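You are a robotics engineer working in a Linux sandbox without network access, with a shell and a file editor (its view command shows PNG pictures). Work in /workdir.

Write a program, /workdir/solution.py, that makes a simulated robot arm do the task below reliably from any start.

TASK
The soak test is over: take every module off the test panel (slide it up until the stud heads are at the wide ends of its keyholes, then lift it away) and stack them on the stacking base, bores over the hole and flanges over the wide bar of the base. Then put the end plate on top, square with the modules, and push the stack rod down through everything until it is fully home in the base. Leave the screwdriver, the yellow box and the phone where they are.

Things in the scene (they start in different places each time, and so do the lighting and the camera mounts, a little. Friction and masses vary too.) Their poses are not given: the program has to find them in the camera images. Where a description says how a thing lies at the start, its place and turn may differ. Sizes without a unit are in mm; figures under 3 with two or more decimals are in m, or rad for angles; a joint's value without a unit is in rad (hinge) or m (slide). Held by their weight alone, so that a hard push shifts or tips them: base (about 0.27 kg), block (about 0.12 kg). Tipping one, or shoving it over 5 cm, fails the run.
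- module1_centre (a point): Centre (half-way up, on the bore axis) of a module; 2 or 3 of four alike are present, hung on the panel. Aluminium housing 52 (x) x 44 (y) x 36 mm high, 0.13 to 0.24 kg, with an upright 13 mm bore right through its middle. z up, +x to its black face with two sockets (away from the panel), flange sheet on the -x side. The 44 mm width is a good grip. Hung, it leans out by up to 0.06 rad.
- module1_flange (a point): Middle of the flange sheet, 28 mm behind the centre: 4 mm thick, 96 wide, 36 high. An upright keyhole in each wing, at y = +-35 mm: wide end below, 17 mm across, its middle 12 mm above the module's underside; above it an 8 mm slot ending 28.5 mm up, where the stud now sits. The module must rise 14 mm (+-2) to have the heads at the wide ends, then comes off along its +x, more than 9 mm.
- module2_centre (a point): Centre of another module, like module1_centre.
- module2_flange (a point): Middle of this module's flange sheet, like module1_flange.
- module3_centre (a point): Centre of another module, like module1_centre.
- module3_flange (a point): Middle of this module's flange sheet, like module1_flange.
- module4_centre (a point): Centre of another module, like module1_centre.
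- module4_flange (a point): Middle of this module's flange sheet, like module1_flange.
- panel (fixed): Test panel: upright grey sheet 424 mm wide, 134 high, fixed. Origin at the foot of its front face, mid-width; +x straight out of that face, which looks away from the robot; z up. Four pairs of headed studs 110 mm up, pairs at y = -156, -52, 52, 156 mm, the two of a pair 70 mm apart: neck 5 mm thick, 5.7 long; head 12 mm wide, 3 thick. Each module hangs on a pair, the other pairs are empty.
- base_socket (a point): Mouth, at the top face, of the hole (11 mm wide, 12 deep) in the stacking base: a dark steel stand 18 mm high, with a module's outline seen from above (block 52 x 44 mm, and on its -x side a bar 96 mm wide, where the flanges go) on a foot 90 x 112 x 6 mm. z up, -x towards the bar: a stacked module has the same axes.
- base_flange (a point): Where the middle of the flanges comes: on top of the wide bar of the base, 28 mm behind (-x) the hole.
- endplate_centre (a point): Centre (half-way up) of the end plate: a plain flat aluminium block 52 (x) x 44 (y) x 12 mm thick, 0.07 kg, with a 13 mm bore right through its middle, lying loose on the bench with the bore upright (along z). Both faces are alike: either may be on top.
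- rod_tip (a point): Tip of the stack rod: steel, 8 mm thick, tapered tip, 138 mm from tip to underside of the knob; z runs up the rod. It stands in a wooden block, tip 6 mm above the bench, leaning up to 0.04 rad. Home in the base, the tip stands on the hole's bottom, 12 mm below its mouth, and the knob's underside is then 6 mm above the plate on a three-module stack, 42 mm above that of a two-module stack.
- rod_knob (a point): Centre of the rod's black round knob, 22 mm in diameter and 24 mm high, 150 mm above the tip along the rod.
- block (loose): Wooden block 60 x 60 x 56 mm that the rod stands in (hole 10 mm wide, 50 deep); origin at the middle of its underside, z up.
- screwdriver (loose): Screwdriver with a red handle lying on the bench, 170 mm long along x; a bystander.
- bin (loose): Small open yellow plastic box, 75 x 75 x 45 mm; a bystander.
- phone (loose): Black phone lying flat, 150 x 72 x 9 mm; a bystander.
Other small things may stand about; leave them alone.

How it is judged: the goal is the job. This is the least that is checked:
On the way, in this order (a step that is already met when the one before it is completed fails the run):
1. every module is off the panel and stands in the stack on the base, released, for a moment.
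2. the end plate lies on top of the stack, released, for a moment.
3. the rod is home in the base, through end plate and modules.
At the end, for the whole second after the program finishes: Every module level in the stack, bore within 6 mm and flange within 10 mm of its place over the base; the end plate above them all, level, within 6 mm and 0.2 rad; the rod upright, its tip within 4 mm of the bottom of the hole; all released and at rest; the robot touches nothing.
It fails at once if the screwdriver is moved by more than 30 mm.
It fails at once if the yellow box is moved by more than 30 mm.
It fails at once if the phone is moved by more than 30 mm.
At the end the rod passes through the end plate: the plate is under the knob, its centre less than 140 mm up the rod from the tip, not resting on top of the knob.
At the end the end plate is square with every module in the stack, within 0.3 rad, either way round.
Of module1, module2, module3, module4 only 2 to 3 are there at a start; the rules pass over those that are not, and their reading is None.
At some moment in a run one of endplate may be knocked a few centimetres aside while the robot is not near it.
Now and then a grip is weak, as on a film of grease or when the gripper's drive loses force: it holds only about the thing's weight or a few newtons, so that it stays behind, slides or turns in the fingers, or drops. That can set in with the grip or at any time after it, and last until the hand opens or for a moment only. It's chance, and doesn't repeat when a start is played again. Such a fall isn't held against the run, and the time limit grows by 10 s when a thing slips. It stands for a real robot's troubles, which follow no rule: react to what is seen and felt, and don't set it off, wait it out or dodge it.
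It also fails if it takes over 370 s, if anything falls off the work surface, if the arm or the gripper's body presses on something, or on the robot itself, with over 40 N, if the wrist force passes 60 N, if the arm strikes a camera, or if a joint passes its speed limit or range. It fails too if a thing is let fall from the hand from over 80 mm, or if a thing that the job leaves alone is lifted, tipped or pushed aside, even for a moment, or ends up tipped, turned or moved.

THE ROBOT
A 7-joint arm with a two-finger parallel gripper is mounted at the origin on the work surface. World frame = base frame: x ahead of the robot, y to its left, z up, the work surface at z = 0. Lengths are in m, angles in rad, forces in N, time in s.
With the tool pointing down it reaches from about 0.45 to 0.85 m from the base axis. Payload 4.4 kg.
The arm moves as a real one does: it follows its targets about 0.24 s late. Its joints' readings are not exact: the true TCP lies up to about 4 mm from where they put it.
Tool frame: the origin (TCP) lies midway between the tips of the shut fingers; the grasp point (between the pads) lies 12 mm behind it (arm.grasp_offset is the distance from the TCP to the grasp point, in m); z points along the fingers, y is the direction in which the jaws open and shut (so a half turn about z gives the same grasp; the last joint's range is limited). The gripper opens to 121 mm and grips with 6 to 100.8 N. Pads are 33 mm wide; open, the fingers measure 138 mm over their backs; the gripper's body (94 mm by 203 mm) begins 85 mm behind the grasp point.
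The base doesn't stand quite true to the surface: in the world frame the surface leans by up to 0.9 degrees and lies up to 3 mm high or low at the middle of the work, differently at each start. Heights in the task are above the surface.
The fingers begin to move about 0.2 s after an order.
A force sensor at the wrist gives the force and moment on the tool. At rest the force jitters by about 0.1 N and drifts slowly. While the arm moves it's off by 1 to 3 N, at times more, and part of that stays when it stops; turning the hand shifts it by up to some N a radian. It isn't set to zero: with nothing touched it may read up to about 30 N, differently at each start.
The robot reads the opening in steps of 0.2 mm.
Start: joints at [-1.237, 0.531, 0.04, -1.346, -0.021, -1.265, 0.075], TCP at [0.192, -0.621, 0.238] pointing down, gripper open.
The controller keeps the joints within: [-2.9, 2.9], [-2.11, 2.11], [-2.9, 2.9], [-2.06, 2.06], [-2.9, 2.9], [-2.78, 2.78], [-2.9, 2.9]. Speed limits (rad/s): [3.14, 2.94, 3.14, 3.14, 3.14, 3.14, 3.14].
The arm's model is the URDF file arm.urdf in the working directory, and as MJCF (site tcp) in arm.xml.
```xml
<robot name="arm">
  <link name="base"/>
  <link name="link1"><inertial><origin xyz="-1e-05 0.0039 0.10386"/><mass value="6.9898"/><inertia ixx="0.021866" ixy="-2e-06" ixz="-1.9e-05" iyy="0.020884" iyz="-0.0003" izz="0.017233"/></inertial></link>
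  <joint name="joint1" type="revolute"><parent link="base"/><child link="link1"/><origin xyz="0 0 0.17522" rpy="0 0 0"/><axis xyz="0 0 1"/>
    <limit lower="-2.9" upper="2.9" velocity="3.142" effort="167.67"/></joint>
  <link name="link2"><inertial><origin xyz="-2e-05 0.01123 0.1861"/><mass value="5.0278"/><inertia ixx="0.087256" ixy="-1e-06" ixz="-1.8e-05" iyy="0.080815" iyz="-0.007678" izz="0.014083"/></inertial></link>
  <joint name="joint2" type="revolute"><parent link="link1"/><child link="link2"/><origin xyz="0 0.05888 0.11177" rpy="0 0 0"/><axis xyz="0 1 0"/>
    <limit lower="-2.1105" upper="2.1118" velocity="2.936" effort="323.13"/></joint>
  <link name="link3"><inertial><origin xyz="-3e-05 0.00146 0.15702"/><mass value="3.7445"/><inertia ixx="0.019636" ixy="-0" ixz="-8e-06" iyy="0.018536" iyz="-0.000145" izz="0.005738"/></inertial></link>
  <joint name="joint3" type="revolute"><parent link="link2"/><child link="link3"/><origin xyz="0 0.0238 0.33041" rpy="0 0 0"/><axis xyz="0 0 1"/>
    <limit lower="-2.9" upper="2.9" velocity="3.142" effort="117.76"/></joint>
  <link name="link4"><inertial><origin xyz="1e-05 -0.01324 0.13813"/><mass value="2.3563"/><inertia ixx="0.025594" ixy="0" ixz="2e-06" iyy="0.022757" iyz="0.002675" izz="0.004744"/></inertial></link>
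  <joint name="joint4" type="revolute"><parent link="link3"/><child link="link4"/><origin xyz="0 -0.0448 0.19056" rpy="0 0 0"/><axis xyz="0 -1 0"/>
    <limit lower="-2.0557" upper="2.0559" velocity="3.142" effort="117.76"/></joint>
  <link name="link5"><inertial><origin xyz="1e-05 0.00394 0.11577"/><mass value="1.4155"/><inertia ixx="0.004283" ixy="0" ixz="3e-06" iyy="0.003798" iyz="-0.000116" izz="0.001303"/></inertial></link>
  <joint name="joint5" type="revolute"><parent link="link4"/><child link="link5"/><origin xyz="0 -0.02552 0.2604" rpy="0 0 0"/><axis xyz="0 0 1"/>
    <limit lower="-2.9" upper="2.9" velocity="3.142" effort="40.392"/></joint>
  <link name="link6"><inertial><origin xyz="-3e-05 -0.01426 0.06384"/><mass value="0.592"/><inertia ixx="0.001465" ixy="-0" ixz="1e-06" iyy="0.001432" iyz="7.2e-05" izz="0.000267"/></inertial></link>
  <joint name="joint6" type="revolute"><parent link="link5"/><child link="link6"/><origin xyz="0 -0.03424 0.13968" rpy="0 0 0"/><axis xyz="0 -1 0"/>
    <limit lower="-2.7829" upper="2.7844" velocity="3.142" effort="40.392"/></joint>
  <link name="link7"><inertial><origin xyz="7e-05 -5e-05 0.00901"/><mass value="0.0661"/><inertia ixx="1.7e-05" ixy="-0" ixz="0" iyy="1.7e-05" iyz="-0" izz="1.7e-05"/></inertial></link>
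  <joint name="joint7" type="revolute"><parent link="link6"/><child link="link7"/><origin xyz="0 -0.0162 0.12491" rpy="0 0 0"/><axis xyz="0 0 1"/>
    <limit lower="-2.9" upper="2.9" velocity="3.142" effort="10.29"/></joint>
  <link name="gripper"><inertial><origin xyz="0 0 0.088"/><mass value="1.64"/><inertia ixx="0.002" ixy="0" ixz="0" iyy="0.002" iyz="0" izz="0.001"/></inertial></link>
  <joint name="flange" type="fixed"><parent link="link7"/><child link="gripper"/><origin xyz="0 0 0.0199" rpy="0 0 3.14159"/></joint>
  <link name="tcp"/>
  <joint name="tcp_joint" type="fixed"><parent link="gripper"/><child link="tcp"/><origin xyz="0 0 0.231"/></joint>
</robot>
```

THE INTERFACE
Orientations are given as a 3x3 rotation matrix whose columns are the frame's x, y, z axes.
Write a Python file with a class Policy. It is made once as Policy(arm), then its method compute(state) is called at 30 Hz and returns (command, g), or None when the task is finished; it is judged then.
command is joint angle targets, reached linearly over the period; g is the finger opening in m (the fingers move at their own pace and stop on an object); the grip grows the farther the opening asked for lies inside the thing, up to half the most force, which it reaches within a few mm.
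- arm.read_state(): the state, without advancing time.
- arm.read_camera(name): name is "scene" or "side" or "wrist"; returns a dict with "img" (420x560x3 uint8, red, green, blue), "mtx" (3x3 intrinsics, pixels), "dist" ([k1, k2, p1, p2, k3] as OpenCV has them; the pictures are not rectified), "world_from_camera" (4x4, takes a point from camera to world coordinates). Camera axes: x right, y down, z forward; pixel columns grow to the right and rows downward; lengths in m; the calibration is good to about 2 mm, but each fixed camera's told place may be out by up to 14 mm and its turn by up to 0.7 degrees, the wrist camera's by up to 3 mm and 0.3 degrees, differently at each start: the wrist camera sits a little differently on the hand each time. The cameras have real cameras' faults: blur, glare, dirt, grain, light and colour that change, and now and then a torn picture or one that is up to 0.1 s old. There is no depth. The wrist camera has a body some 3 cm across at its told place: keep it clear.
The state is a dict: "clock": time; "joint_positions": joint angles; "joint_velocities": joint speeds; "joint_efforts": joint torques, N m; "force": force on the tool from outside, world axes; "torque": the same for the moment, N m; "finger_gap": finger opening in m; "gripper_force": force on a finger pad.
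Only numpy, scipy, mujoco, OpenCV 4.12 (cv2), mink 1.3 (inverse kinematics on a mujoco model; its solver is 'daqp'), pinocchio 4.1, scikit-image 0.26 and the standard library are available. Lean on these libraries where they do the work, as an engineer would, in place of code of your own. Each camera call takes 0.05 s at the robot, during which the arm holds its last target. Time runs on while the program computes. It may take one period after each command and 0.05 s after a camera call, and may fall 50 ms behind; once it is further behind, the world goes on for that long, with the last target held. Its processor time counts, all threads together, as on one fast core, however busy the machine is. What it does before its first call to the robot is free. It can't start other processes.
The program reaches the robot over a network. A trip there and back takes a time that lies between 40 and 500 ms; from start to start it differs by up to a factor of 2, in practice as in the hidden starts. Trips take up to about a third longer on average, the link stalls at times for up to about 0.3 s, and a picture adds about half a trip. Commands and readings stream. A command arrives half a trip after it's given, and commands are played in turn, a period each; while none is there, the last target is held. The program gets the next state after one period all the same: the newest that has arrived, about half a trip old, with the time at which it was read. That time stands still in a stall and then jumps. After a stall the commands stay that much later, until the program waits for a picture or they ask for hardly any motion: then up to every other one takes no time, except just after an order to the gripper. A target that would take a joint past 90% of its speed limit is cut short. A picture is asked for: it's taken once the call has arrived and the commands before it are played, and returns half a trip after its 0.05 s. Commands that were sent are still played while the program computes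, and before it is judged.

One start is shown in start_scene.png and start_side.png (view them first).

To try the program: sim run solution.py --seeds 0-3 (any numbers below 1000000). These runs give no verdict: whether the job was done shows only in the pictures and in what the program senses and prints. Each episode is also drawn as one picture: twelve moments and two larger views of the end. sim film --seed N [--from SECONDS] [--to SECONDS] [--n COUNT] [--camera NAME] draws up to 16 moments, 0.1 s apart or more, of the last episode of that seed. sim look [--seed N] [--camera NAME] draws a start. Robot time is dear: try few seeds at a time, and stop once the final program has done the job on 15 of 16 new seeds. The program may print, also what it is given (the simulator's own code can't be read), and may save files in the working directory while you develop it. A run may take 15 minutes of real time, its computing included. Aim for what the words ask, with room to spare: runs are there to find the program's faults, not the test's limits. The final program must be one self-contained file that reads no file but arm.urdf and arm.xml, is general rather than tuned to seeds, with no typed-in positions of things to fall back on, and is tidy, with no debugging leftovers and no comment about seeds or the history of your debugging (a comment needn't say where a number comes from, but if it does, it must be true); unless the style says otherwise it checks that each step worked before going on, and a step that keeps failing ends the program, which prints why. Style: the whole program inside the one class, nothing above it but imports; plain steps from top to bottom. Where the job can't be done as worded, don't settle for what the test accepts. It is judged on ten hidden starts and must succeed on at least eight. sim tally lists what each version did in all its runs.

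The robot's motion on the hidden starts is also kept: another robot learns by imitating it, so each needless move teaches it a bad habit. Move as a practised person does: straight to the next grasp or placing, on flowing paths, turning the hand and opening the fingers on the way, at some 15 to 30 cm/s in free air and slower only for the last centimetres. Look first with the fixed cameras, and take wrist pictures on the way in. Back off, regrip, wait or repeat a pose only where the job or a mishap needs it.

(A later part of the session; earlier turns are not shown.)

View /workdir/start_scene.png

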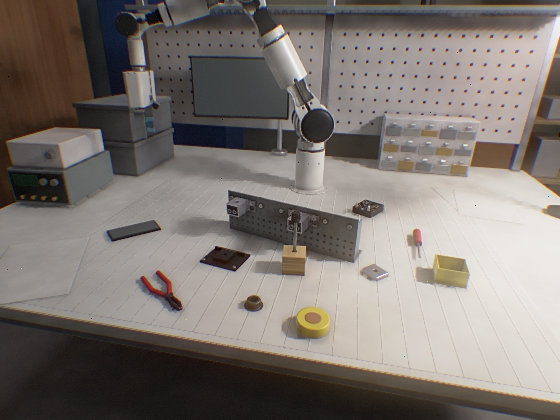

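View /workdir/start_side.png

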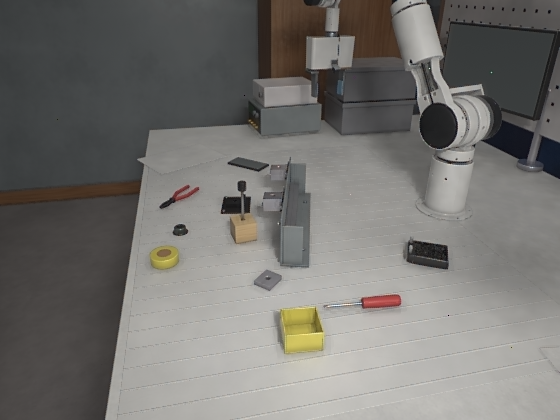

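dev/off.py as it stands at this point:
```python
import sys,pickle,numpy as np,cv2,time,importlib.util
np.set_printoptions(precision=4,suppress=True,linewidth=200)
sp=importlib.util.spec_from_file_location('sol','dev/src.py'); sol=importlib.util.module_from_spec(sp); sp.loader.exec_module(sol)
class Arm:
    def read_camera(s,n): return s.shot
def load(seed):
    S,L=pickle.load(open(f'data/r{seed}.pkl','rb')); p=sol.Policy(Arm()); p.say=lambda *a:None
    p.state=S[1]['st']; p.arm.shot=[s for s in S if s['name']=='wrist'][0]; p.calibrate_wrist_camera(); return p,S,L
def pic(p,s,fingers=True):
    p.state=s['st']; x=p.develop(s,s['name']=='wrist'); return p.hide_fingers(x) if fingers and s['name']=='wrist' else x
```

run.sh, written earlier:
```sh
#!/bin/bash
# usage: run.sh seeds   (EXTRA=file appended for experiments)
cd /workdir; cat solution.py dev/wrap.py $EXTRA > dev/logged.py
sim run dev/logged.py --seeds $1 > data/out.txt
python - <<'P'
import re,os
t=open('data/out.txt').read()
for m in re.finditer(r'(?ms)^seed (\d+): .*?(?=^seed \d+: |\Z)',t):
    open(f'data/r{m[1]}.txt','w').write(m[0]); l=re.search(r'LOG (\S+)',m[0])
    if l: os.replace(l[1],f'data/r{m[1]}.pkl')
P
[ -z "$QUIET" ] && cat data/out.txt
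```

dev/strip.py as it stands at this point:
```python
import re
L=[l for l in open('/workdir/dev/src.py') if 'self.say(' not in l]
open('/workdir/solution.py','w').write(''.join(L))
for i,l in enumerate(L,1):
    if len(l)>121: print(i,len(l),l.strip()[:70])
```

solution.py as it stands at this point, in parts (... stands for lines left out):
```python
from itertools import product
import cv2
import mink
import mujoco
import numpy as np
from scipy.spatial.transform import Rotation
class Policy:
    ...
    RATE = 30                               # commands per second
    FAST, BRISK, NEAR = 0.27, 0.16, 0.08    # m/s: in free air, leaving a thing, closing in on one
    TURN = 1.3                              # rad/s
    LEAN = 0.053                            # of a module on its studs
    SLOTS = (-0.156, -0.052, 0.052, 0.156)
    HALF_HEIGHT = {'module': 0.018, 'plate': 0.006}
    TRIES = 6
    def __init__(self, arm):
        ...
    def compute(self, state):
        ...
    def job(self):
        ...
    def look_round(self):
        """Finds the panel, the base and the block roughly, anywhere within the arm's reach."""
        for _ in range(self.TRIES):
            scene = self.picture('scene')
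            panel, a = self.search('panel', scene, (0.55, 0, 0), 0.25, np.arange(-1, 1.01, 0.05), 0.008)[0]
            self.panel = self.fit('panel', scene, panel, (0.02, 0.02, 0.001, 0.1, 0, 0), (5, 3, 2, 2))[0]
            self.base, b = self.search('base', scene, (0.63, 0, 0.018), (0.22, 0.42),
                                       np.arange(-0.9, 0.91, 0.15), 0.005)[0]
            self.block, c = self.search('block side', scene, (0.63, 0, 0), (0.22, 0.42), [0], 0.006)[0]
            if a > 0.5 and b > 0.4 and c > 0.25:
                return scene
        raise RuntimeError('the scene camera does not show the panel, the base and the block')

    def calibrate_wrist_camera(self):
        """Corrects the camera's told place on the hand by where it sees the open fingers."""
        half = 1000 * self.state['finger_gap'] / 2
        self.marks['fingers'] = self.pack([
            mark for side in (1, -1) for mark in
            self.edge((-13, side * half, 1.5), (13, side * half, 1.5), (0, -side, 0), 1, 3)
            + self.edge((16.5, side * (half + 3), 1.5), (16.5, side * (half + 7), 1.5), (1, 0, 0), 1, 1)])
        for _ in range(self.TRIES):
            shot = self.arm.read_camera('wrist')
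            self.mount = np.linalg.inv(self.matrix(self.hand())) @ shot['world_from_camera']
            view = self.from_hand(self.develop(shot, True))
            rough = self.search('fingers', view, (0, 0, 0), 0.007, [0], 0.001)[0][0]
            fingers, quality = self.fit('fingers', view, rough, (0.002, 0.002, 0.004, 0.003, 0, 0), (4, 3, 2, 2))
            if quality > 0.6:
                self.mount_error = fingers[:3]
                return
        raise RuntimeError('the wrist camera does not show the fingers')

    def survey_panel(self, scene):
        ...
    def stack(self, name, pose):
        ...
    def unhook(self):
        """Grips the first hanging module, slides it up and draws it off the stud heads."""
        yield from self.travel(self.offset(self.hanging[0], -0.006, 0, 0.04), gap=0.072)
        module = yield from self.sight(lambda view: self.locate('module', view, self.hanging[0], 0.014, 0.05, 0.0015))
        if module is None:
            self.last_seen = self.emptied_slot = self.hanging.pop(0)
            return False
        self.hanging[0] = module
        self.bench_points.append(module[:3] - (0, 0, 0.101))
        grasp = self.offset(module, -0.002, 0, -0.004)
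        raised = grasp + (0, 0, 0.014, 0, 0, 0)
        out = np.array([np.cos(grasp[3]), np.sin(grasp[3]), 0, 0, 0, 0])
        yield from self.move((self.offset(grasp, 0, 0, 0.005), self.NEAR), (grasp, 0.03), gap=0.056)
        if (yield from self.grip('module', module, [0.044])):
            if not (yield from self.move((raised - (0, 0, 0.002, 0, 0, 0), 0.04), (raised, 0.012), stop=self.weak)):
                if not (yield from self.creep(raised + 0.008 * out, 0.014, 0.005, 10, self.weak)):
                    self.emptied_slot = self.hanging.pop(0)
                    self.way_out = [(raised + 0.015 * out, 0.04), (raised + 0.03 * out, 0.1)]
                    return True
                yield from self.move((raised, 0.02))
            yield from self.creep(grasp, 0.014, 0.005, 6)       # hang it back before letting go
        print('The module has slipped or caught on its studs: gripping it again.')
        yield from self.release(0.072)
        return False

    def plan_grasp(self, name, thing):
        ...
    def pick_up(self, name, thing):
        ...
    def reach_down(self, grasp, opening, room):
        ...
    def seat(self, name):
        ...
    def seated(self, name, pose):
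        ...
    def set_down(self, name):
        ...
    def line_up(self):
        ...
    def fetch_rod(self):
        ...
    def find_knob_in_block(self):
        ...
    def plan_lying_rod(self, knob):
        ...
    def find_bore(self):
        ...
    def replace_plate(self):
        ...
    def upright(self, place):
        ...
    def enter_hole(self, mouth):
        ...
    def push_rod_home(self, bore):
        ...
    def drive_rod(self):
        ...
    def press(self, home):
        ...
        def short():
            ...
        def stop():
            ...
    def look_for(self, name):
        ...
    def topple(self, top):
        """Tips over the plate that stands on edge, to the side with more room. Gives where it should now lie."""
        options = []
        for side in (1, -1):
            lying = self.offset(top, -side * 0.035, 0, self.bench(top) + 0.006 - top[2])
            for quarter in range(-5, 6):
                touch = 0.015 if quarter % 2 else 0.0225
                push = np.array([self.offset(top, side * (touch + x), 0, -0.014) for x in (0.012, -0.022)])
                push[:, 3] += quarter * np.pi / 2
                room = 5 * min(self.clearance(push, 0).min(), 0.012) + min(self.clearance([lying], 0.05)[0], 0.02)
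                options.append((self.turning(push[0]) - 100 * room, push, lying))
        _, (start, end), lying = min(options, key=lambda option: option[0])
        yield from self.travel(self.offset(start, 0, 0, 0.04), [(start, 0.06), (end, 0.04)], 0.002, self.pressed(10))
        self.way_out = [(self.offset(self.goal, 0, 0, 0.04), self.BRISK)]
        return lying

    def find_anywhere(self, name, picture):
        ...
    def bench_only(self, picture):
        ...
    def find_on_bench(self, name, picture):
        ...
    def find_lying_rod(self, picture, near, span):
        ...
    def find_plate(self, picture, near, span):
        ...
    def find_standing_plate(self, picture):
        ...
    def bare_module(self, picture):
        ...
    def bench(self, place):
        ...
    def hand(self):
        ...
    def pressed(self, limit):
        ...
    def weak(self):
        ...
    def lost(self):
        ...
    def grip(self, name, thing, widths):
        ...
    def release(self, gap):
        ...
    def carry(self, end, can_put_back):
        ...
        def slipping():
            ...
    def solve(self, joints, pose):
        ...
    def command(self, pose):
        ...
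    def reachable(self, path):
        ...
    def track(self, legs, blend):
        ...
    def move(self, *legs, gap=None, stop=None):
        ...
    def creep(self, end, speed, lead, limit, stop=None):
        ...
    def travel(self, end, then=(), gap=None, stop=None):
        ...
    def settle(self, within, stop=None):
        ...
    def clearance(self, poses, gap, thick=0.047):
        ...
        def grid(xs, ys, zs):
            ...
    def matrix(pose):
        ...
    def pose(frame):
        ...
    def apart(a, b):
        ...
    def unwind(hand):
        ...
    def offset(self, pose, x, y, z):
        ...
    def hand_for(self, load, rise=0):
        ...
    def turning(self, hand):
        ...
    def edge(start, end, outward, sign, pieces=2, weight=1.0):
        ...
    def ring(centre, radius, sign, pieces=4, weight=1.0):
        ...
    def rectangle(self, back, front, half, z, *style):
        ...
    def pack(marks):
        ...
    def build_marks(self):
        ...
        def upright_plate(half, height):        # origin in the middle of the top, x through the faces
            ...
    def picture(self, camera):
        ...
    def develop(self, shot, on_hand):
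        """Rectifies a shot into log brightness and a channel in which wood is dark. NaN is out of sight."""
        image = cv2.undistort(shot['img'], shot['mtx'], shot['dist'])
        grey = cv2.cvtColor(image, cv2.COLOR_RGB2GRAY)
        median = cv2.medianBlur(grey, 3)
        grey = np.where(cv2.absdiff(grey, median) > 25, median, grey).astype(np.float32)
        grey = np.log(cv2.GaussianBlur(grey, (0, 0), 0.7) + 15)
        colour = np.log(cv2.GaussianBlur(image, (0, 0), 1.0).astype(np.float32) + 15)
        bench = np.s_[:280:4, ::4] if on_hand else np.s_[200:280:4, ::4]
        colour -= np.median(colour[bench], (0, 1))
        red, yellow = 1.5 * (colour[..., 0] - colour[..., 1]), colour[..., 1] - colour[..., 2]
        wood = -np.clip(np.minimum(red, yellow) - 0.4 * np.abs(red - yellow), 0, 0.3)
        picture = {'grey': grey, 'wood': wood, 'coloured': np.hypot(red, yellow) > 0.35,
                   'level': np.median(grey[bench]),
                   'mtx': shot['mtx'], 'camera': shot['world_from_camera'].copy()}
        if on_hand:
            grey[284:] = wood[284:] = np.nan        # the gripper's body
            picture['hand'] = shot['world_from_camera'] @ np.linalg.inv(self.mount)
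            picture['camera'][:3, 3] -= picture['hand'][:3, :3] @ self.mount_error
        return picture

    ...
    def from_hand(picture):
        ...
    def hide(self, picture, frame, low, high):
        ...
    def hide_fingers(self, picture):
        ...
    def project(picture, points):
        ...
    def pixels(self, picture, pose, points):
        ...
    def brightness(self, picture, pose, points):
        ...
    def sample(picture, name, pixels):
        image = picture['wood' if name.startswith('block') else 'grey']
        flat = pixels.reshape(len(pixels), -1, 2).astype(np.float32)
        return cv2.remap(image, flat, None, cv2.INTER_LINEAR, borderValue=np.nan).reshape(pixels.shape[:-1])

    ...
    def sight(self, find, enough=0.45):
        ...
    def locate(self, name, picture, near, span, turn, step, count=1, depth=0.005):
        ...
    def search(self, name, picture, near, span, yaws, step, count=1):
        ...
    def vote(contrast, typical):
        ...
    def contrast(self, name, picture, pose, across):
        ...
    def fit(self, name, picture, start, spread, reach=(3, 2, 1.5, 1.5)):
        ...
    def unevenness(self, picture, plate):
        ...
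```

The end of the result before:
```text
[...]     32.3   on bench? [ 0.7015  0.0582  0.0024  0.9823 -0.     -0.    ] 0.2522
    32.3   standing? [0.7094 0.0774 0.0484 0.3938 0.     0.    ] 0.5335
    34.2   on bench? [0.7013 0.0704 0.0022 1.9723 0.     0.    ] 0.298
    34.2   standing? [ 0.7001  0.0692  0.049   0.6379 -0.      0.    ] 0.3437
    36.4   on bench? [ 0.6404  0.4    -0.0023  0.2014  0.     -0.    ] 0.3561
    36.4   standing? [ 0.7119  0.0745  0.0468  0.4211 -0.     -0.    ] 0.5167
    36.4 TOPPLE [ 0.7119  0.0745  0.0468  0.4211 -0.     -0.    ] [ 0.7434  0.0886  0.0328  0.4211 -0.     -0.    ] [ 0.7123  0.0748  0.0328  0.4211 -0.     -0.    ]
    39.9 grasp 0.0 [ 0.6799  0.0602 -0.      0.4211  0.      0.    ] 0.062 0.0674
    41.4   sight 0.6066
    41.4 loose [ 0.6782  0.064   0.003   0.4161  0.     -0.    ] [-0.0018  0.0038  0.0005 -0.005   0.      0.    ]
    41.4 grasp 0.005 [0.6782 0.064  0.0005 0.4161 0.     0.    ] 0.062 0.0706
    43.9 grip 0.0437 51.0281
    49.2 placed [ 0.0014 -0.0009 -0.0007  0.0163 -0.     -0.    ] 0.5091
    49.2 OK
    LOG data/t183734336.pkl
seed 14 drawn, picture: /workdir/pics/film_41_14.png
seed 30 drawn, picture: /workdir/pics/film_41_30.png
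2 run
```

```bash
cd /workdir && python - <<'E'
s=open('dev/src.py').read()
def rep(a,b):
    global s
    assert s.count(a)==1,(s.count(a),a); s=s.replace(a,b)
rep("""        options = []
        for side in (1, -1):
            lying = self.offset(top, -side * 0.035, 0, self.bench(top) + 0.006 - top[2])
""","""        options, foot = [], self.offset(top, 0, 0, self.bench(top) - top[2])
        for side in (1, -1):
            lying = self.offset(foot, -side * 0.04, 0, 0.006)
""")
rep("self.offset(top, side * (touch + x), 0, -0.014) for x in (0.012, -0.022)","self.offset(foot, side * (touch + x), 0, 0.036) for x in (0.012, -0.028)")
open('dev/src.py','w').write(s)
E
python dev/strip.py; mkdir -p fin; sim run solution.py --seeds 60-63 | tee fin/a.txt
```

```text
seed 60: ran (73.03 s, 0.17 s of it while the program computed)
  peaks (forces smoothed over 0.04 s; joint_speed as a share of its limit): {'wrist_N': 34.63, 'joint_speed': 0.2}
  printed:
    The module has slipped or caught on its studs: gripping it again.
    The module has slipped or caught on its studs: gripping it again.
    The module has slipped or caught on its studs: gripping it again.
    Done: the rod is home through the end plate and 3 modules.
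seed 61: ran (63.95 s, 0.13 s of it while the program computed)
  peaks (forces smoothed over 0.04 s; joint_speed as a share of its limit): {'wrist_N': 20.72, 'joint_speed': 0.5}
  printed:
    Done: the rod is home through the end plate and 3 modules.
seed 62: ran (104.97 s, 1.19 s of it while the program computed)
  peaks (forces smoothed over 0.04 s; joint_speed as a share of its limit): {'wrist_N': 17.12, 'joint_speed': 0.63}
  printed:
    The module has slipped or caught on its studs: gripping it again.
    The module has slipped or caught on its studs: gripping it again.
    Looking for the rod.
    Looking for the rod.
    The end plate is out of place: putting the rod back first.
    Looking for the plate.
    Looking for the rod.
    Stopped: the rod does not go into the end plate
seed 63: ran (61.01 s, 0.13 s of it while the program computed)
  peaks (forces smoothed over 0.04 s; joint_speed as a share of its limit): {'wrist_N': 24.29, 'joint_speed': 0.41}
  printed:
    The module has slipped or caught on its studs: gripping it again.
    Done: the rod is home through the end plate and 3 modules.
seed 60 drawn, picture: /workdir/pics/film_45_60.png
seed 61 drawn, picture: /workdir/pics/film_45_61.png
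seed 62 drawn, picture: /workdir/pics/film_45_62.png
seed 63 drawn, picture: /workdir/pics/film_45_63.png
4 run
```

View /workdir/pics/film_45_62.png

```bash
cd /workdir && sim film --seed 62 --from 40 --to 70 --n 16 --camera wrist; sim film --seed 60 --from 5 --to 35 --n 16 --camera wrist
```

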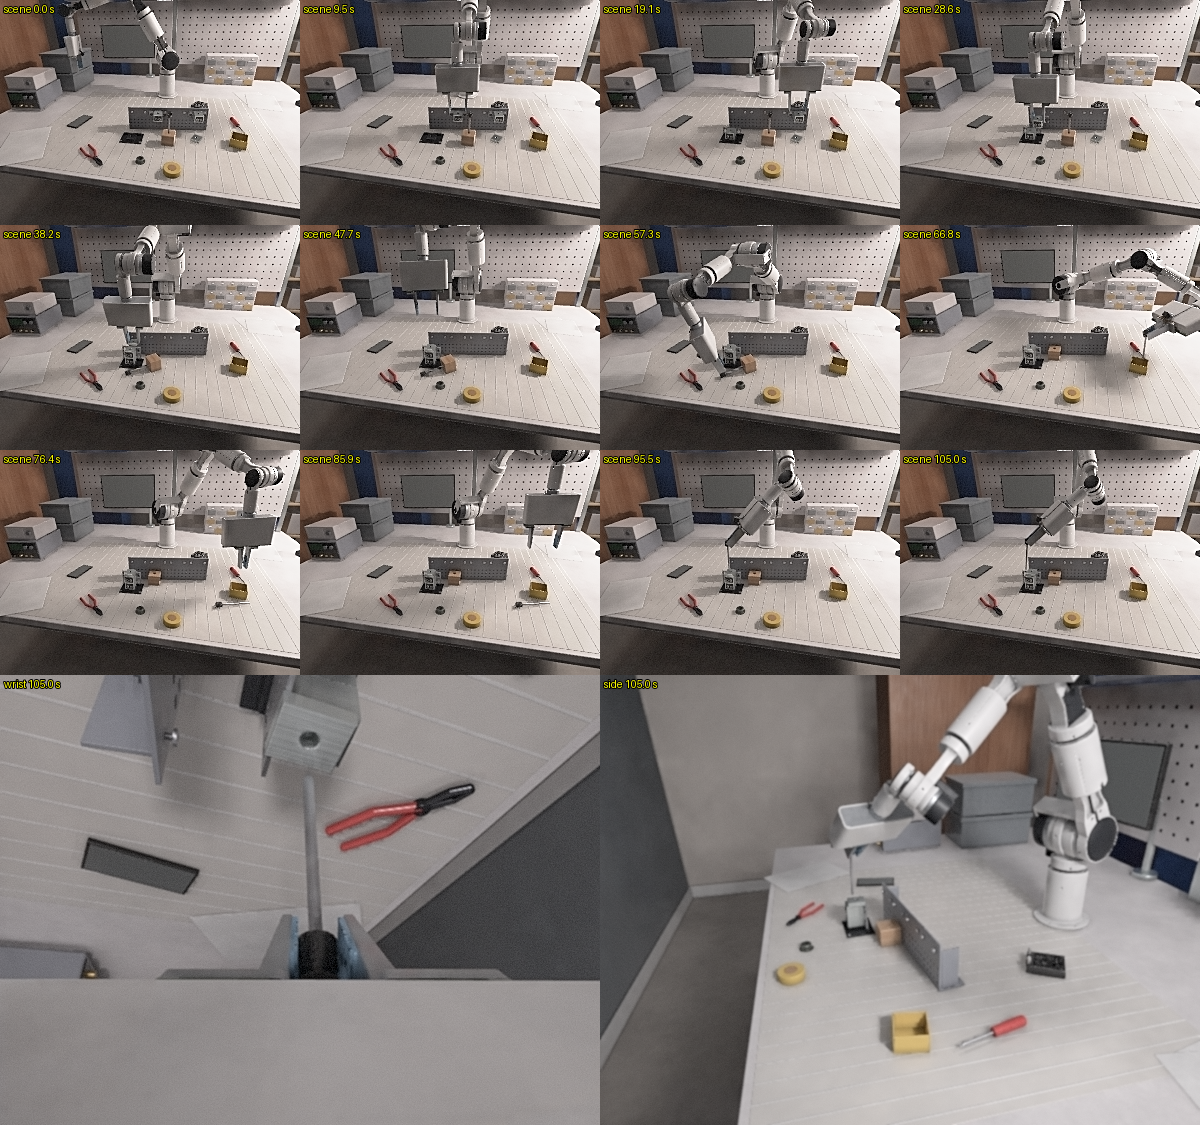

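```text
picture: /workdir/pics/part_9_62.png
picture: /workdir/pics/part_10_60.png
```

View /workdir/pics/part_10_60.png

```bash
cd /workdir && cat > dev/inj3.py <<'E'

_Q = Policy
class Policy(_Q):
    def job(s):
        s.commanded.update(s.state['joint_positions']); s.goal, s.gap = s.hand(), s.state['finger_gap']
        scene = s.look_round(); s.calibrate_wrist_camera(); yield from s.survey_panel(scene)
        for _ in range(2):
            yield from s.stack('module', s.hanging[0]); s.stacked += 1
E
EXTRA=dev/inj3.py QUIET=1 dev/run.sh 60,62; cut -c1-170 data/out.txt; ls pics | grep look | wc -l; sed -n 1,30p dev/t5.py | head -40
```

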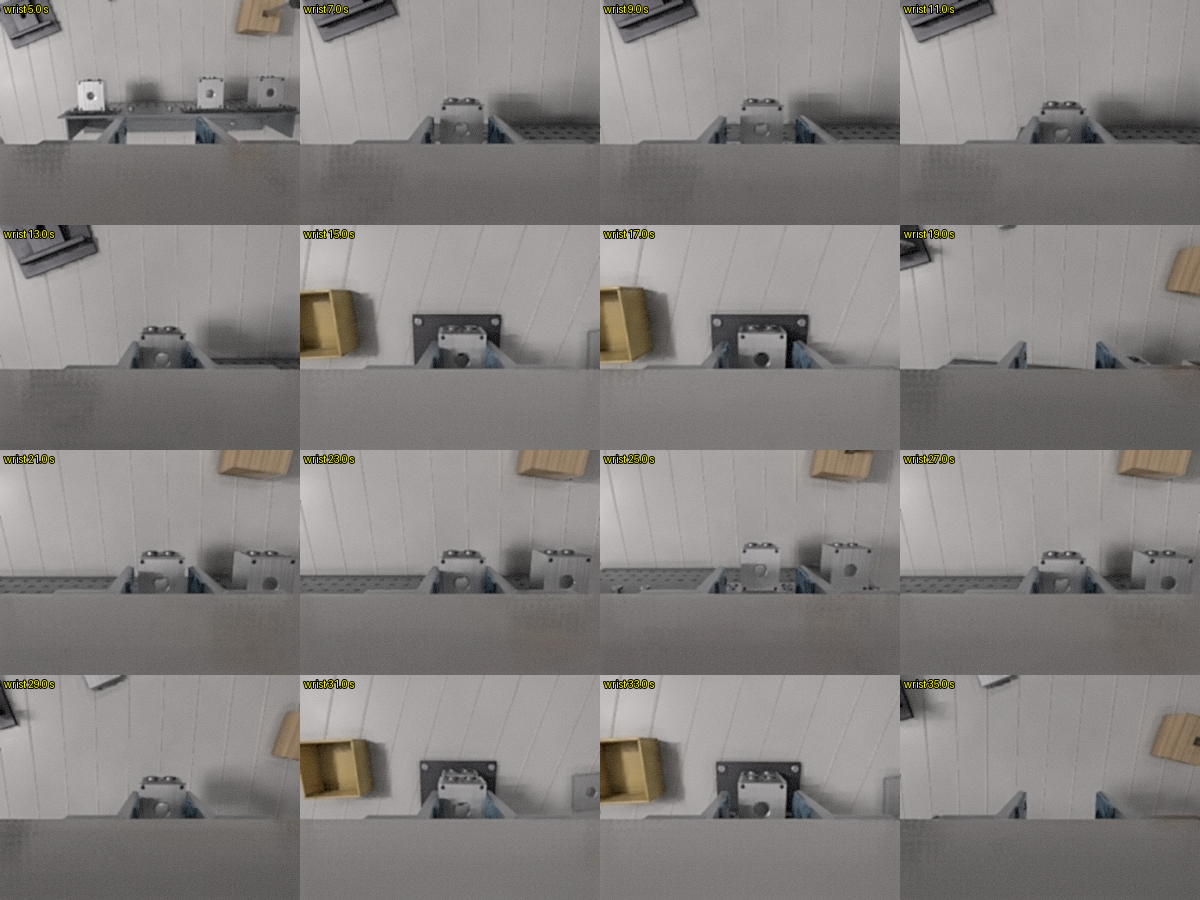

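```text
seed 60: ran (25.75 s, 0.2 s of it while the program computed)
  peaks (forces smoothed over 0.04 s; joint_speed as a share of its limit): {'wrist_N': 13.86, 'joint_speed': 0.2}
  printed:
    0.0 scene [ 0.4479  0.0012 -0.0022 -0.0602  0.      0.    ] 0.8033 [0.655 0.3   0.018 0.3   0.    0.   ] 0.7239 [ 0.606 -0.162  0.     0.     0.     0.   ] 0.3925
    0.0 fingers [ 0.0025 -0.0012  0.0002 -0.0008 -0.     -0.    ] 0.8269
    3.7 slots [0.6619 0.6202 0.2601 0.6188]
    3.7 shift [-0.0036 -0.0078 -0.0002  0.0276 -0.     -0.    ] base [-0.0106 -0.0046  0.0081  0.0046 -0.      0.    ] 0.4866
    3.7 block from above [ 0.6087 -0.1804  0.     -0.0701  0.      0.    ] [ 0.0063 -0.0106  0.     -0.0701  0.      0.    ] 0.2668
    3.7   on bench? [0.5992 0.3227 0.0058 0.7063 0.     0.    ] 0.2806
    3.7 scene plate [0.699 0.108 0.006 0.26  0.    0.   ] 0.5355
    5.9   sight 0.7204
    5.9 module [ 0.482   0.1489  0.1009 -0.0323  0.053   0.    ] [ 0.0019  0.0002  0.0038 -0.0031 -0.      0.    ]
    7.5 grip 0.0439 50.4003
    10.7 base [-0.0032  0.0041  0.0043  0.0025 -0.     -0.    ] 0.5366
    10.7 held [ 0.      0.0001  0.0002  0.      0.     -0.    ] 0.724
    12.8 touch True -0.0013
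    13.2 placed [ 0.0006  0.0004 -0.     -0.0043 -0.      0.    ] 0.7428
    16.2   sight 0.7457
    16.2 module [ 0.4715 -0.0594  0.1007 -0.032   0.053   0.    ] [-0.0014  0.0017  0.0025  0.0012 -0.      0.    ]
    17.8 grip 0.0439 50.3907
    21.8 base [ 0.0003 -0.0002  0.0019  0.0007 -0.     -0.    ] 0.5565
    21.8 held [ 0.      0.0001  0.      0.      0.     -0.    ] 0.68
    23.6 touch True 0.0001
    24.0 placed [ 0.0009  0.0001 -0.0001 -0.0058 -0.     -0.    ] 0.7342
    LOG data/t851596407.pkl
seed 62: ran (24.07 s, 0.15 s of it while the program computed)
  peaks (forces smoothed over 0.04 s; joint_speed as a share of its limit): {'wrist_N': 13.35, 'joint_speed': 0.19}
  printed:
    0.0 scene [ 0.5412  0.0624  0.0001  0.1039 -0.     -0.    ] 0.783 [ 0.665 -0.105  0.018  0.     0.     0.   ] 0.6955 [0.636 0.414 0.    0.    0.    0.   ] 0.4339
    0.0 fingers [-0.0015  0.0011  0.0012 -0.0015 -0.     -0.    ] 0.8018
    4.0 slots [0.2834 0.6091 0.3588 0.6176]
    4.0 shift [-0.0082  0.0004 -0.0023  0.0438 -0.     -0.    ] base [ 0.006  -0.0019  0.0121  0.0514 -0.     -0.    ] 0.6155
    4.0 block from above [ 0.602   0.3749 -0.     -0.241  -0.      0.    ] [-0.0258 -0.0396 -0.     -0.241  -0.      0.    ] 0.2528
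    4.0   on bench? [ 0.6064  0.2178  0.0038  2.7385  0.     -0.    ] 0.7361
    5.8   sight 0.714
    5.8 module [ 0.5727  0.0157  0.1021  0.1483  0.053  -0.    ] [-0.0014  0.0012  0.0017  0.0029 -0.     -0.    ]
    7.4 grip 0.0439 50.1479
    10.3 base [-0.0025 -0.003   0.0067  0.0067 -0.     -0.    ] 0.5159
    10.3 held [ 0.0001  0.0001 -0.0002 -0.     -0.     -0.    ] 0.6526
    11.9 touch True 0.0006
    12.3 placed [ 0.0006  0.0005 -0.0004 -0.007  -0.     -0.    ] 0.71
    15.1   sight 0.7101
    15.1 module [ 0.5449  0.2223  0.0995  0.1502  0.053  -0.    ] [ 0.002   0.0011  0.0024  0.0004 -0.     -0.    ]
    16.6 grip 0.0439 50.4001
    20.3 base [ 0.0003 -0.0001 -0.0006 -0.0047 -0.     -0.    ] 0.5371
    20.3 held [ 0.0001  0.0003 -0.0001 -0.      0.     -0.    ] 0.6856
    22.0 touch True 0.0001
    22.4 placed [ 0.0005 -0.0002 -0.0002 -0.0058 -0.     -0.    ] 0.7398
    LOG data/t541407814.pkl
seed 60 drawn, picture: /workdir/pics/film_47_60.png
seed 62 drawn, picture: /workdir/pics/film_47_62.png
2 run
44
from off import *
# all bench views of the plate: crop + fit
T={10:[((.5245,-.1573,.0075,2.70),0,40),((.632,.2535,.009,.155),56,77)],11:[((.609,.1685,.006,1.648),0,25)],12:[((.6059,-.1161,.009,1.82),0,5),((.6203,-.0881,.009,1.80),34,35)],13:[((.583,-.333,.005,1.645),0,41),((.696,.047,.0065,.895),55,68)],5:[((.6717,-.0043,.004,1.64),0,7),((.7357,-.0196,.004,1.64),31,33)]}
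ims=[]
for sd,l in T.items():
    p,S,L=load(sd)
    for tr,a,b in l:
        tr=np.array([*tr,0,0])
        for s in S[2:]:
            if a<=s['st']['clock']<=b:
                x=pic(p,s); u=p.project(x,tr[:3])
                if 15<u[0]<545 and 15<u[1]<270 and np.isfinite(x['grey'][int(u[1]),int(u[0])]):
                    r,q=p.locate('plate',x,tr,.05,np.pi/2,.002,4,depth=.001)
                    e=r-tr; e[3]=(e[3]+np.pi/2)%np.pi-np.pi/2
                    f=[p.locate('plate',x,tr+d,.03,np.pi/2,.002,4,depth=.001)[1] for d in [(.08,0,0,0,0,0),(0,.08,0,0,0,0),(0,-.08,0,0,0,0),(-.08,0,0,0,0,0)]]
                    print(len(ims),sd,round(s['st']['clock'],1),e[:4],round(q,2),np.round(f,2),round(float(p.unevenness(x,r)),2))
                    im=np.pad(cv2.undistort(s['img'],s['mtx'],s['dist'])[...,::-1],((60,60),(60,60),(0,0)))[int(u[1]):int(u[1])+120,int(u[0]):int(u[0])+120]
                    im=cv2.resize(np.clip(im*(230/np.percentile(im,99)),0,255).astype('uint8'),None,fx=2.3,fy=2.3,interpolation=cv2.INTER_CUBIC); cv2.putText(im,str(len(ims)),(3,15),0,0.5,(0,0,255),1); ims.append(im)
while len(ims)%7: ims.append(ims[0]*0)
cv2.imwrite('dev/m.png',np.vstack([np.hstack(ims[i:i+7]) for i in range(0,len(ims),7)]))
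```

```bash
cd /workdir && cat > dev/t13.py <<'E'
from off import *
ims=[]
for sd in (62,60,23,28):
    p,S,L=load(sd); x=pic(p,S[0]); im=cv2.undistort(S[0]['img'],S[0]['mtx'],S[0]['dist'])[...,::-1]
    w=cv2.cvtColor(np.clip(-x['wood']*850,0,255).astype('uint8'),cv2.COLOR_GRAY2BGR)
    ims.append(cv2.resize(np.hstack([im[170:340,90:520],w[170:340,90:520]]),None,fx=2.2,fy=2.2))
cv2.imwrite('dev/m.png',np.vstack(ims))
E
python dev/t13.py; grep -l look_ dev/*.py; grep -n -B3 -A12 look_ dev/t[67].py | head -50
```

View /workdir/dev/m.png

```text
dev/inj2.py
dev/inj3.py
dev/logged.py
dev/src.py
dev/t1.py
dev/t10.py
dev/v3.py
```

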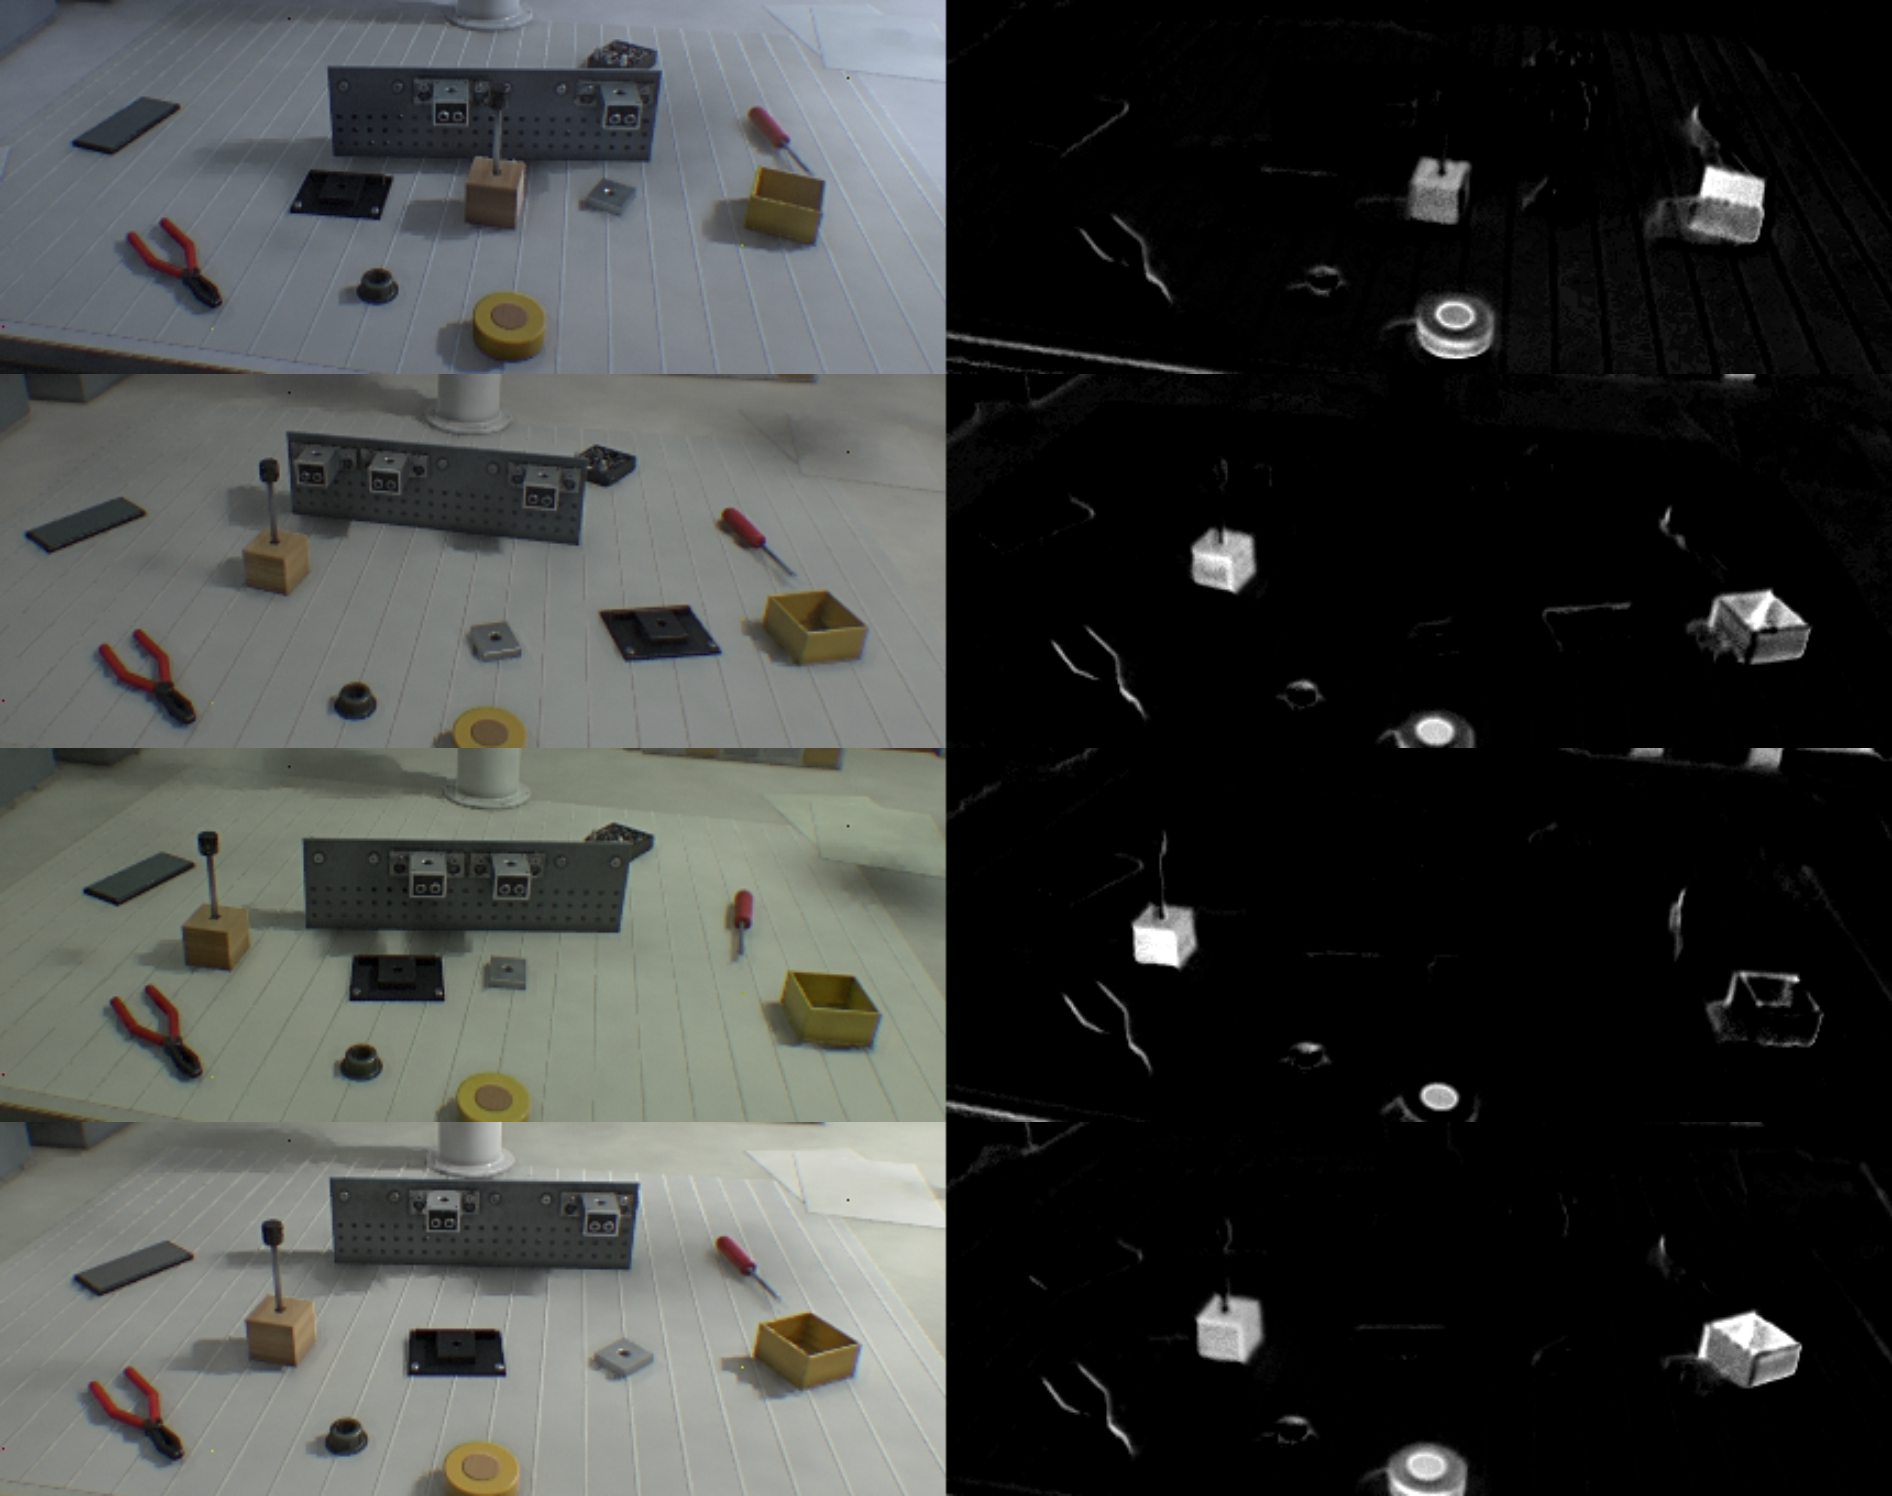

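```bash
cd /workdir && cat > dev/t14.py <<'E'
from off import *
import glob
shots=[]
for f in sorted(glob.glob('data/r*.pkl')):
    S,L=pickle.load(open(f,'rb')); shots.append((f,S[0]))
p,S,L=load(62); nom=shots[0][1]
for i in range(5,45):
    im=cv2.imread(f'pics/look_{i}.png') if glob.glob(f'pics/look_{i}.png') else cv2.imread(glob.glob(f'pics/look_{i}_*')[0])
    shots.append((f'look{i}',dict(nom,img=np.ascontiguousarray(cv2.resize(im,(560,420))[...,::-1]))))
for n,s in shots:
    x=p.develop(s,False); image=cv2.undistort(s['img'],s['mtx'],s['dist']); c=np.log(cv2.GaussianBlur(image,(0,0),1.).astype(np.float32)+15); c-=np.median(c[200:280:4,::4],(0,1))
    out=n
    F=p.search('block side',x,(0.63,0,0),(0.22,0.42),[0],0.006,12); seen=[]
    for po,q in F:
        if any(p.apart(po,z)<.08 for z in seen) or len(seen)>1: continue
        seen.append(po); g=np.array([(.02,y,z) for y in (-.015,0,.015) for z in (.015,.03,.045,.056)]); u=np.rint(p.pixels(x,po,g)).astype(int); v=np.median(c[u[:,1],u[:,0]],0)
        out+=f" | {po[:2]} q {q:.2f} r {1.5*(v[0]-v[1]):.2f} y {v[1]-v[2]:.2f}"
    print(out)
E
python dev/t14.py
```

```text
data/r10.pkl | [0.606 0.312] q 0.48 r 0.26 y 0.26 | [ 0.84  -0.222] q 0.14 r 0.27 y -0.03
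data/r11.pkl | [ 0.63  -0.348] q 0.39 r 0.30 y 0.23 | [ 0.828 -0.246] q 0.14 r 0.27 y -0.00
data/r12.pkl | [0.702 0.186] q 0.47 r 0.28 y 0.22 | [ 0.834 -0.234] q 0.14 r 0.19 y -0.00
data/r13.pkl | [ 0.702 -0.012] q 0.52 r 0.30 y 0.27 | [0.846 0.108] q 0.16 r 0.09 y 0.57
data/r14.pkl | [ 0.648 -0.306] q 0.48 r 0.26 y 0.22 | [0.846 0.108] q 0.18 r 0.11 y 0.56
data/r15.pkl | [ 0.684 -0.102] q 0.41 r 0.23 y 0.25 | [ 0.84  -0.228] q 0.15 r 0.18 y 0.03
data/r16.pkl | [0.618 0.27 ] q 0.45 r 0.19 y 0.18 | [ 0.846 -0.174] q 0.12 r 0.04 y 0.00
data/r17.pkl | [0.612 0.234] q 0.50 r 0.26 y 0.22 | [0.846 0.132] q 0.16 r 0.13 y 0.53
data/r18.pkl | [0.69  0.234] q 0.41 r 0.21 y 0.24 | [ 0.846 -0.222] q 0.14 r 0.07 y -0.08
data/r19.pkl | [0.618 0.024] q 0.56 r 0.28 y 0.28 | [0.636 0.402] q 0.38 r 0.19 y 0.41
data/r20.pkl | [0.558 0.21 ] q 0.53 r 0.26 y 0.23 | [0.672 0.39 ] q 0.26 r 0.10 y 0.31
data/r21.pkl | [0.576 0.06 ] q 0.36 r 0.22 y 0.14 | [0.846 0.126] q 0.25 r 0.15 y 0.46
data/r22.pkl | [ 0.588 -0.192] q 0.48 r 0.27 y 0.23 | [ 0.51  -0.222] q 0.19 r 0.08 y 0.06
data/r23.pkl | [ 0.642 -0.258] q 0.43 r 0.33 y 0.32 | [0.84  0.108] q 0.15 r 0.11 y 0.54
data/r25.pkl | [ 0.606 -0.294] q 0.33 r 0.30 y 0.21 | [0.696 0.42 ] q 0.18 r 0.16 y 0.34
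data/r26.pkl | [0.588 0.138] q 0.54 r 0.28 y 0.27 | [ 0.846 -0.222] q 0.13 r 0.33 y 0.03
data/r27.pkl | [ 0.576 -0.072] q 0.51 r 0.28 y 0.27 | [0.642 0.384] q 0.14 r 0.03 y 0.07
data/r28.pkl | [ 0.666 -0.132] q 0.42 r 0.29 y 0.23 | [0.84  0.144] q 0.25 r 0.22 y 0.49
data/r29.pkl | [ 0.54  -0.276] q 0.30 r 0.22 y 0.16 | [0.63  0.402] q 0.14 r 0.03 y 0.13
data/r30.pkl | [0.66  0.246] q 0.56 r 0.24 y 0.24 | [ 0.834 -0.228] q 0.16 r 0.12 y -0.05
data/r5.pkl | [0.678 0.198] q 0.55 r 0.23 y 0.24 | [0.846 0.096] q 0.16 r 0.09 y 0.55
data/r60.pkl | [ 0.606 -0.162] q 0.39 r 0.21 y 0.27 | [0.846 0.132] q 0.14 r 0.16 y 0.54
data/r62.pkl | [0.636 0.414] q 0.43 r 0.25 y 0.43 | [0.654 0.078] q 0.42 r 0.30 y 0.19
look5 | [0.732 0.204] q 0.42 r 0.27 y 0.21 | [0.468 0.42 ] q 0.09 r 0.00 y -0.01
look6 | [0.732 0.   ] q 0.49 r 0.25 y 0.26 | [0.432 0.39 ] q 0.11 r 0.01 y 0.01
look7 | [ 0.654 -0.294] q 0.44 r 0.24 y 0.23 | [ 0.84  -0.216] q 0.15 r 0.13 y -0.02
look8 | [ 0.708 -0.096] q 0.41 r 0.26 y 0.23 | [0.84  0.132] q 0.10 r 0.05 y 0.18
look9 | [0.612 0.282] q 0.42 r 0.19 y 0.17 | [0.828 0.144] q 0.10 r 0.02 y 0.06
look10 | [0.636 0.24 ] q 0.46 r 0.27 y 0.21 | [0.684 0.42 ] q 0.17 r 0.19 y 0.47
look11 | [0.702 0.252] q 0.41 r 0.22 y 0.25 | [0.624 0.228] q 0.13 r -0.00 y 0.01
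look12 | [0.678 0.042] q 0.48 r 0.33 y 0.26 | [0.69  0.396] q 0.35 r 0.18 y 0.37
look13 | [0.564 0.216] q 0.52 r 0.23 y 0.20 | [0.666 0.402] q 0.29 r 0.09 y 0.31
look14 | [0.594 0.072] q 0.36 r 0.21 y 0.15 | [0.846 0.144] q 0.12 r 0.08 y 0.44
look15 | [ 0.648 -0.15 ] q 0.45 r 0.28 y 0.23 | [0.846 0.138] q 0.12 r 0.04 y 0.06
look16 | [ 0.708 -0.204] q 0.38 r 0.34 y 0.35 | [0.504 0.384] q 0.13 r -0.00 y 0.01
look17 | [0.702 0.102] q 0.52 r 0.27 y 0.28 | [0.66  0.402] q 0.20 r 0.13 y 0.62
look18 | [ 0.642 -0.258] q 0.34 r 0.30 y 0.20 | [0.684 0.408] q 0.12 r 0.16 y 0.30
look19 | [0.612 0.168] q 0.52 r 0.29 y 0.26 | [0.486 0.42 ] q 0.12 r 0.64 y -0.13
look20 | [ 0.618 -0.048] q 0.47 r 0.25 y 0.26 | [0.69  0.384] q 0.13 r 0.00 y 0.06
look21 | [ 0.732 -0.132] q 0.36 r 0.26 y 0.25 | [0.69 0.42] q 0.15 r 0.10 y 0.42
look22 | [ 0.618 -0.198] q 0.29 r 0.21 y 0.14 | [ 0.534 -0.222] q 0.13 r 0.16 y 0.15
look23 | [0.708 0.246] q 0.51 r 0.24 y 0.25 | [0.63  0.228] q 0.10 r -0.01 y 0.01
look24 | [ 0.636 -0.174] q 0.34 r 0.17 y 0.26 | [0.636 0.408] q 0.12 r 0.08 y 0.32
look25 | [0.63  0.036] q 0.48 r 0.22 y 0.20 | [0.846 0.132] q 0.24 r 0.13 y 0.59
look26 | [ 0.672 -0.102] q 0.42 r 0.23 y 0.21 | [0.846 0.138] q 0.11 r 0.03 y 0.13
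look27 | [ 0.678 -0.108] q 0.47 r 0.34 y 0.28 | [0.69  0.408] q 0.18 r 0.16 y 0.43
look28 | [0.636 0.342] q 0.47 r 0.22 y 0.23 | [0.414 0.354] q 0.13 r 0.01 y 0.00
look29 | [0.66  0.168] q 0.43 r 0.27 y 0.23 | [0.438 0.372] q 0.09 r 0.31 y -0.12
look30 | [ 0.726 -0.198] q 0.32 r 0.22 y 0.22 | [0.51  0.324] q 0.10 r -0.06 y -0.08
look31 | [0.684 0.252] q 0.51 r 0.29 y 0.23 | [0.84 0.15] q 0.09 r -0.00 y 0.22
look32 | [ 0.678 -0.168] q 0.41 r 0.19 y 0.18 | [0.684 0.42 ] q 0.16 r 0.20 y 0.44
look33 | [0.648 0.246] q 0.50 r 0.24 y 0.23 | [ 0.846 -0.21 ] q 0.14 r 0.12 y -0.04
look34 | [ 0.576 -0.186] q 0.51 r 0.28 y 0.25 | [0.846 0.132] q 0.12 r 0.06 y 0.19
look35 | [ 0.612 -0.018] q 0.54 r 0.25 y 0.27 | [0.636 0.42 ] q 0.23 r 0.22 y 0.61
look36 | [0.708 0.042] q 0.44 r 0.22 y 0.18 | [0.678 0.402] q 0.21 r 0.13 y 0.47
look37 | [0.642 0.006] q 0.41 r 0.26 y 0.22 | [0.738 0.408] q 0.15 r 0.12 y 0.22
look38 | [ 0.72  -0.168] q 0.40 r 0.34 y 0.32 | [0.666 0.414] q 0.39 r 0.23 y 0.44
look39 | [0.69  0.228] q 0.55 r 0.27 y 0.30 | [ 0.846 -0.216] q 0.14 r 0.23 y 0.01
look40 | [ 0.666 -0.114] q 0.51 r 0.27 y 0.27 | [0.456 0.384] q 0.11 r -0.01 y 0.01
look41 | [0.738 0.096] q 0.43 r 0.22 y 0.27 | [0.654 0.42 ] q 0.29 r 0.17 y 0.54
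look42 | [0.624 0.156] q 0.45 r 0.28 y 0.26 | [0.738 0.42 ] q 0.18 r 0.08 y 0.28
look43 | [0.708 0.012] q 0.49 r 0.23 y 0.29 | [0.498 0.402] q 0.12 r -0.01 y 0.02
look44 | [ 0.654 -0.312] q 0.46 r 0.26 y 0.28 | [0.828 0.15 ] q 0.13 r 0.07 y 0.24
```

```bash
cd /workdir && python - <<'E'
s=open('dev/src.py').read()
def rep(a,b):
    global s
    assert s.count(a)==1,(s.count(a),a); s=s.replace(a,b)
rep("self.block, c = self.search('block side', scene, (0.63, 0, 0), (0.22, 0.42), [0], 0.006)[0]","self.block, c = self.find_block(scene)")
rep("c > 0.25:","c > 0.2:")
rep('''    def calibrate_wrist_camera(''','''    def find_block(self, scene):
        """The block's outline, of wood's hue rather than the box's yellow, with a black knob above it."""
        front = np.array([(0.02, y, z) for y in (-0.015, 0, 0.015) for z in (0.015, 0.03, 0.045, 0.056)])
        knob = np.array([(0, y, z) for y in np.linspace(-0.018, 0.018, 7) for z in (0.145, 0.156, 0.167)])
        rated = []
        for pose, score in self.search('block side', scene, (0.63, 0, 0), (0.22, 0.42), [0], 0.006, 12):
            yellow = np.median(self.sample(scene, 'yellow', self.pixels(scene, pose, front)))
            no_knob = self.brightness(scene, pose, knob).min() > scene['level'] - 0.6
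            rated.append((pose, np.nan_to_num(score - 2 * max(yellow - 0.08, 0) - 0.15 * no_knob)))
        return max(rated, key=lambda fit: fit[1])

    def calibrate_wrist_camera(''')
rep("""'coloured': np.hypot(red, yellow) > 0.35,""","""'yellow': yellow - red, 'coloured': np.hypot(red, yellow) > 0.35,""")
rep("""        image = picture['wood' if name.startswith('block') else 'grey']
""","""        \"\"\"Reads the channel in which the named thing shows best.\"\"\"
        image = picture[{'block': 'wood', 'block side': 'wood', 'yellow': 'yellow'}.get(name, 'grey')]
""")
rep('''"""Rectifies a shot into log brightness and a channel in which wood is dark. NaN is out of sight."""''','''"""Rectifies a shot into log brightness and colour channels (wood is dark in one). NaN is out of sight."""''')
rep("""        print('The module has slipped or caught on its studs: gripping it again.')
""","""        print('The grip on the module is weak.' if self.weak() else 'The module has not come off its studs.')
""")
open('dev/src.py','w').write(s)
E
cat > dev/t15.py <<'E'
exec(open('dev/t14.py').read().split("for n,s in shots")[0])
R=[]
for n,s in shots:
    x=p.develop(s,False); po,q=p.find_block(x); y=p.hide(x,p.matrix(po),(-.06,-.06,0),(.06,.06,.06)); p2,q2=p.find_block(y); R.append((round(float(q-q2),2),n,po[:2].round(2).tolist(),round(float(q),2),round(float(q2),2)))
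for r in sorted(R)[:8]: print(r)
print([r for r in R if '62' in r[1]])
E
python dev/t15.py; python dev/strip.py
```

```text
(0.19, 'data/r29.pkl', [0.54, -0.28], 0.3, 0.1)
(0.19, 'look22', [0.62, -0.2], 0.29, 0.1)
(0.22, 'data/r25.pkl', [0.61, -0.29], 0.33, 0.11)
(0.23, 'look30', [0.73, -0.2], 0.32, 0.09)
(0.25, 'data/r11.pkl', [0.63, -0.35], 0.39, 0.14)
(0.25, 'look14', [0.59, 0.07], 0.36, 0.12)
(0.25, 'look18', [0.64, -0.26], 0.34, 0.09)
(0.26, 'look24', [0.64, -0.17], 0.34, 0.08)
[(0.29, 'data/r62.pkl', [0.65, 0.08], 0.42, 0.12)]
```

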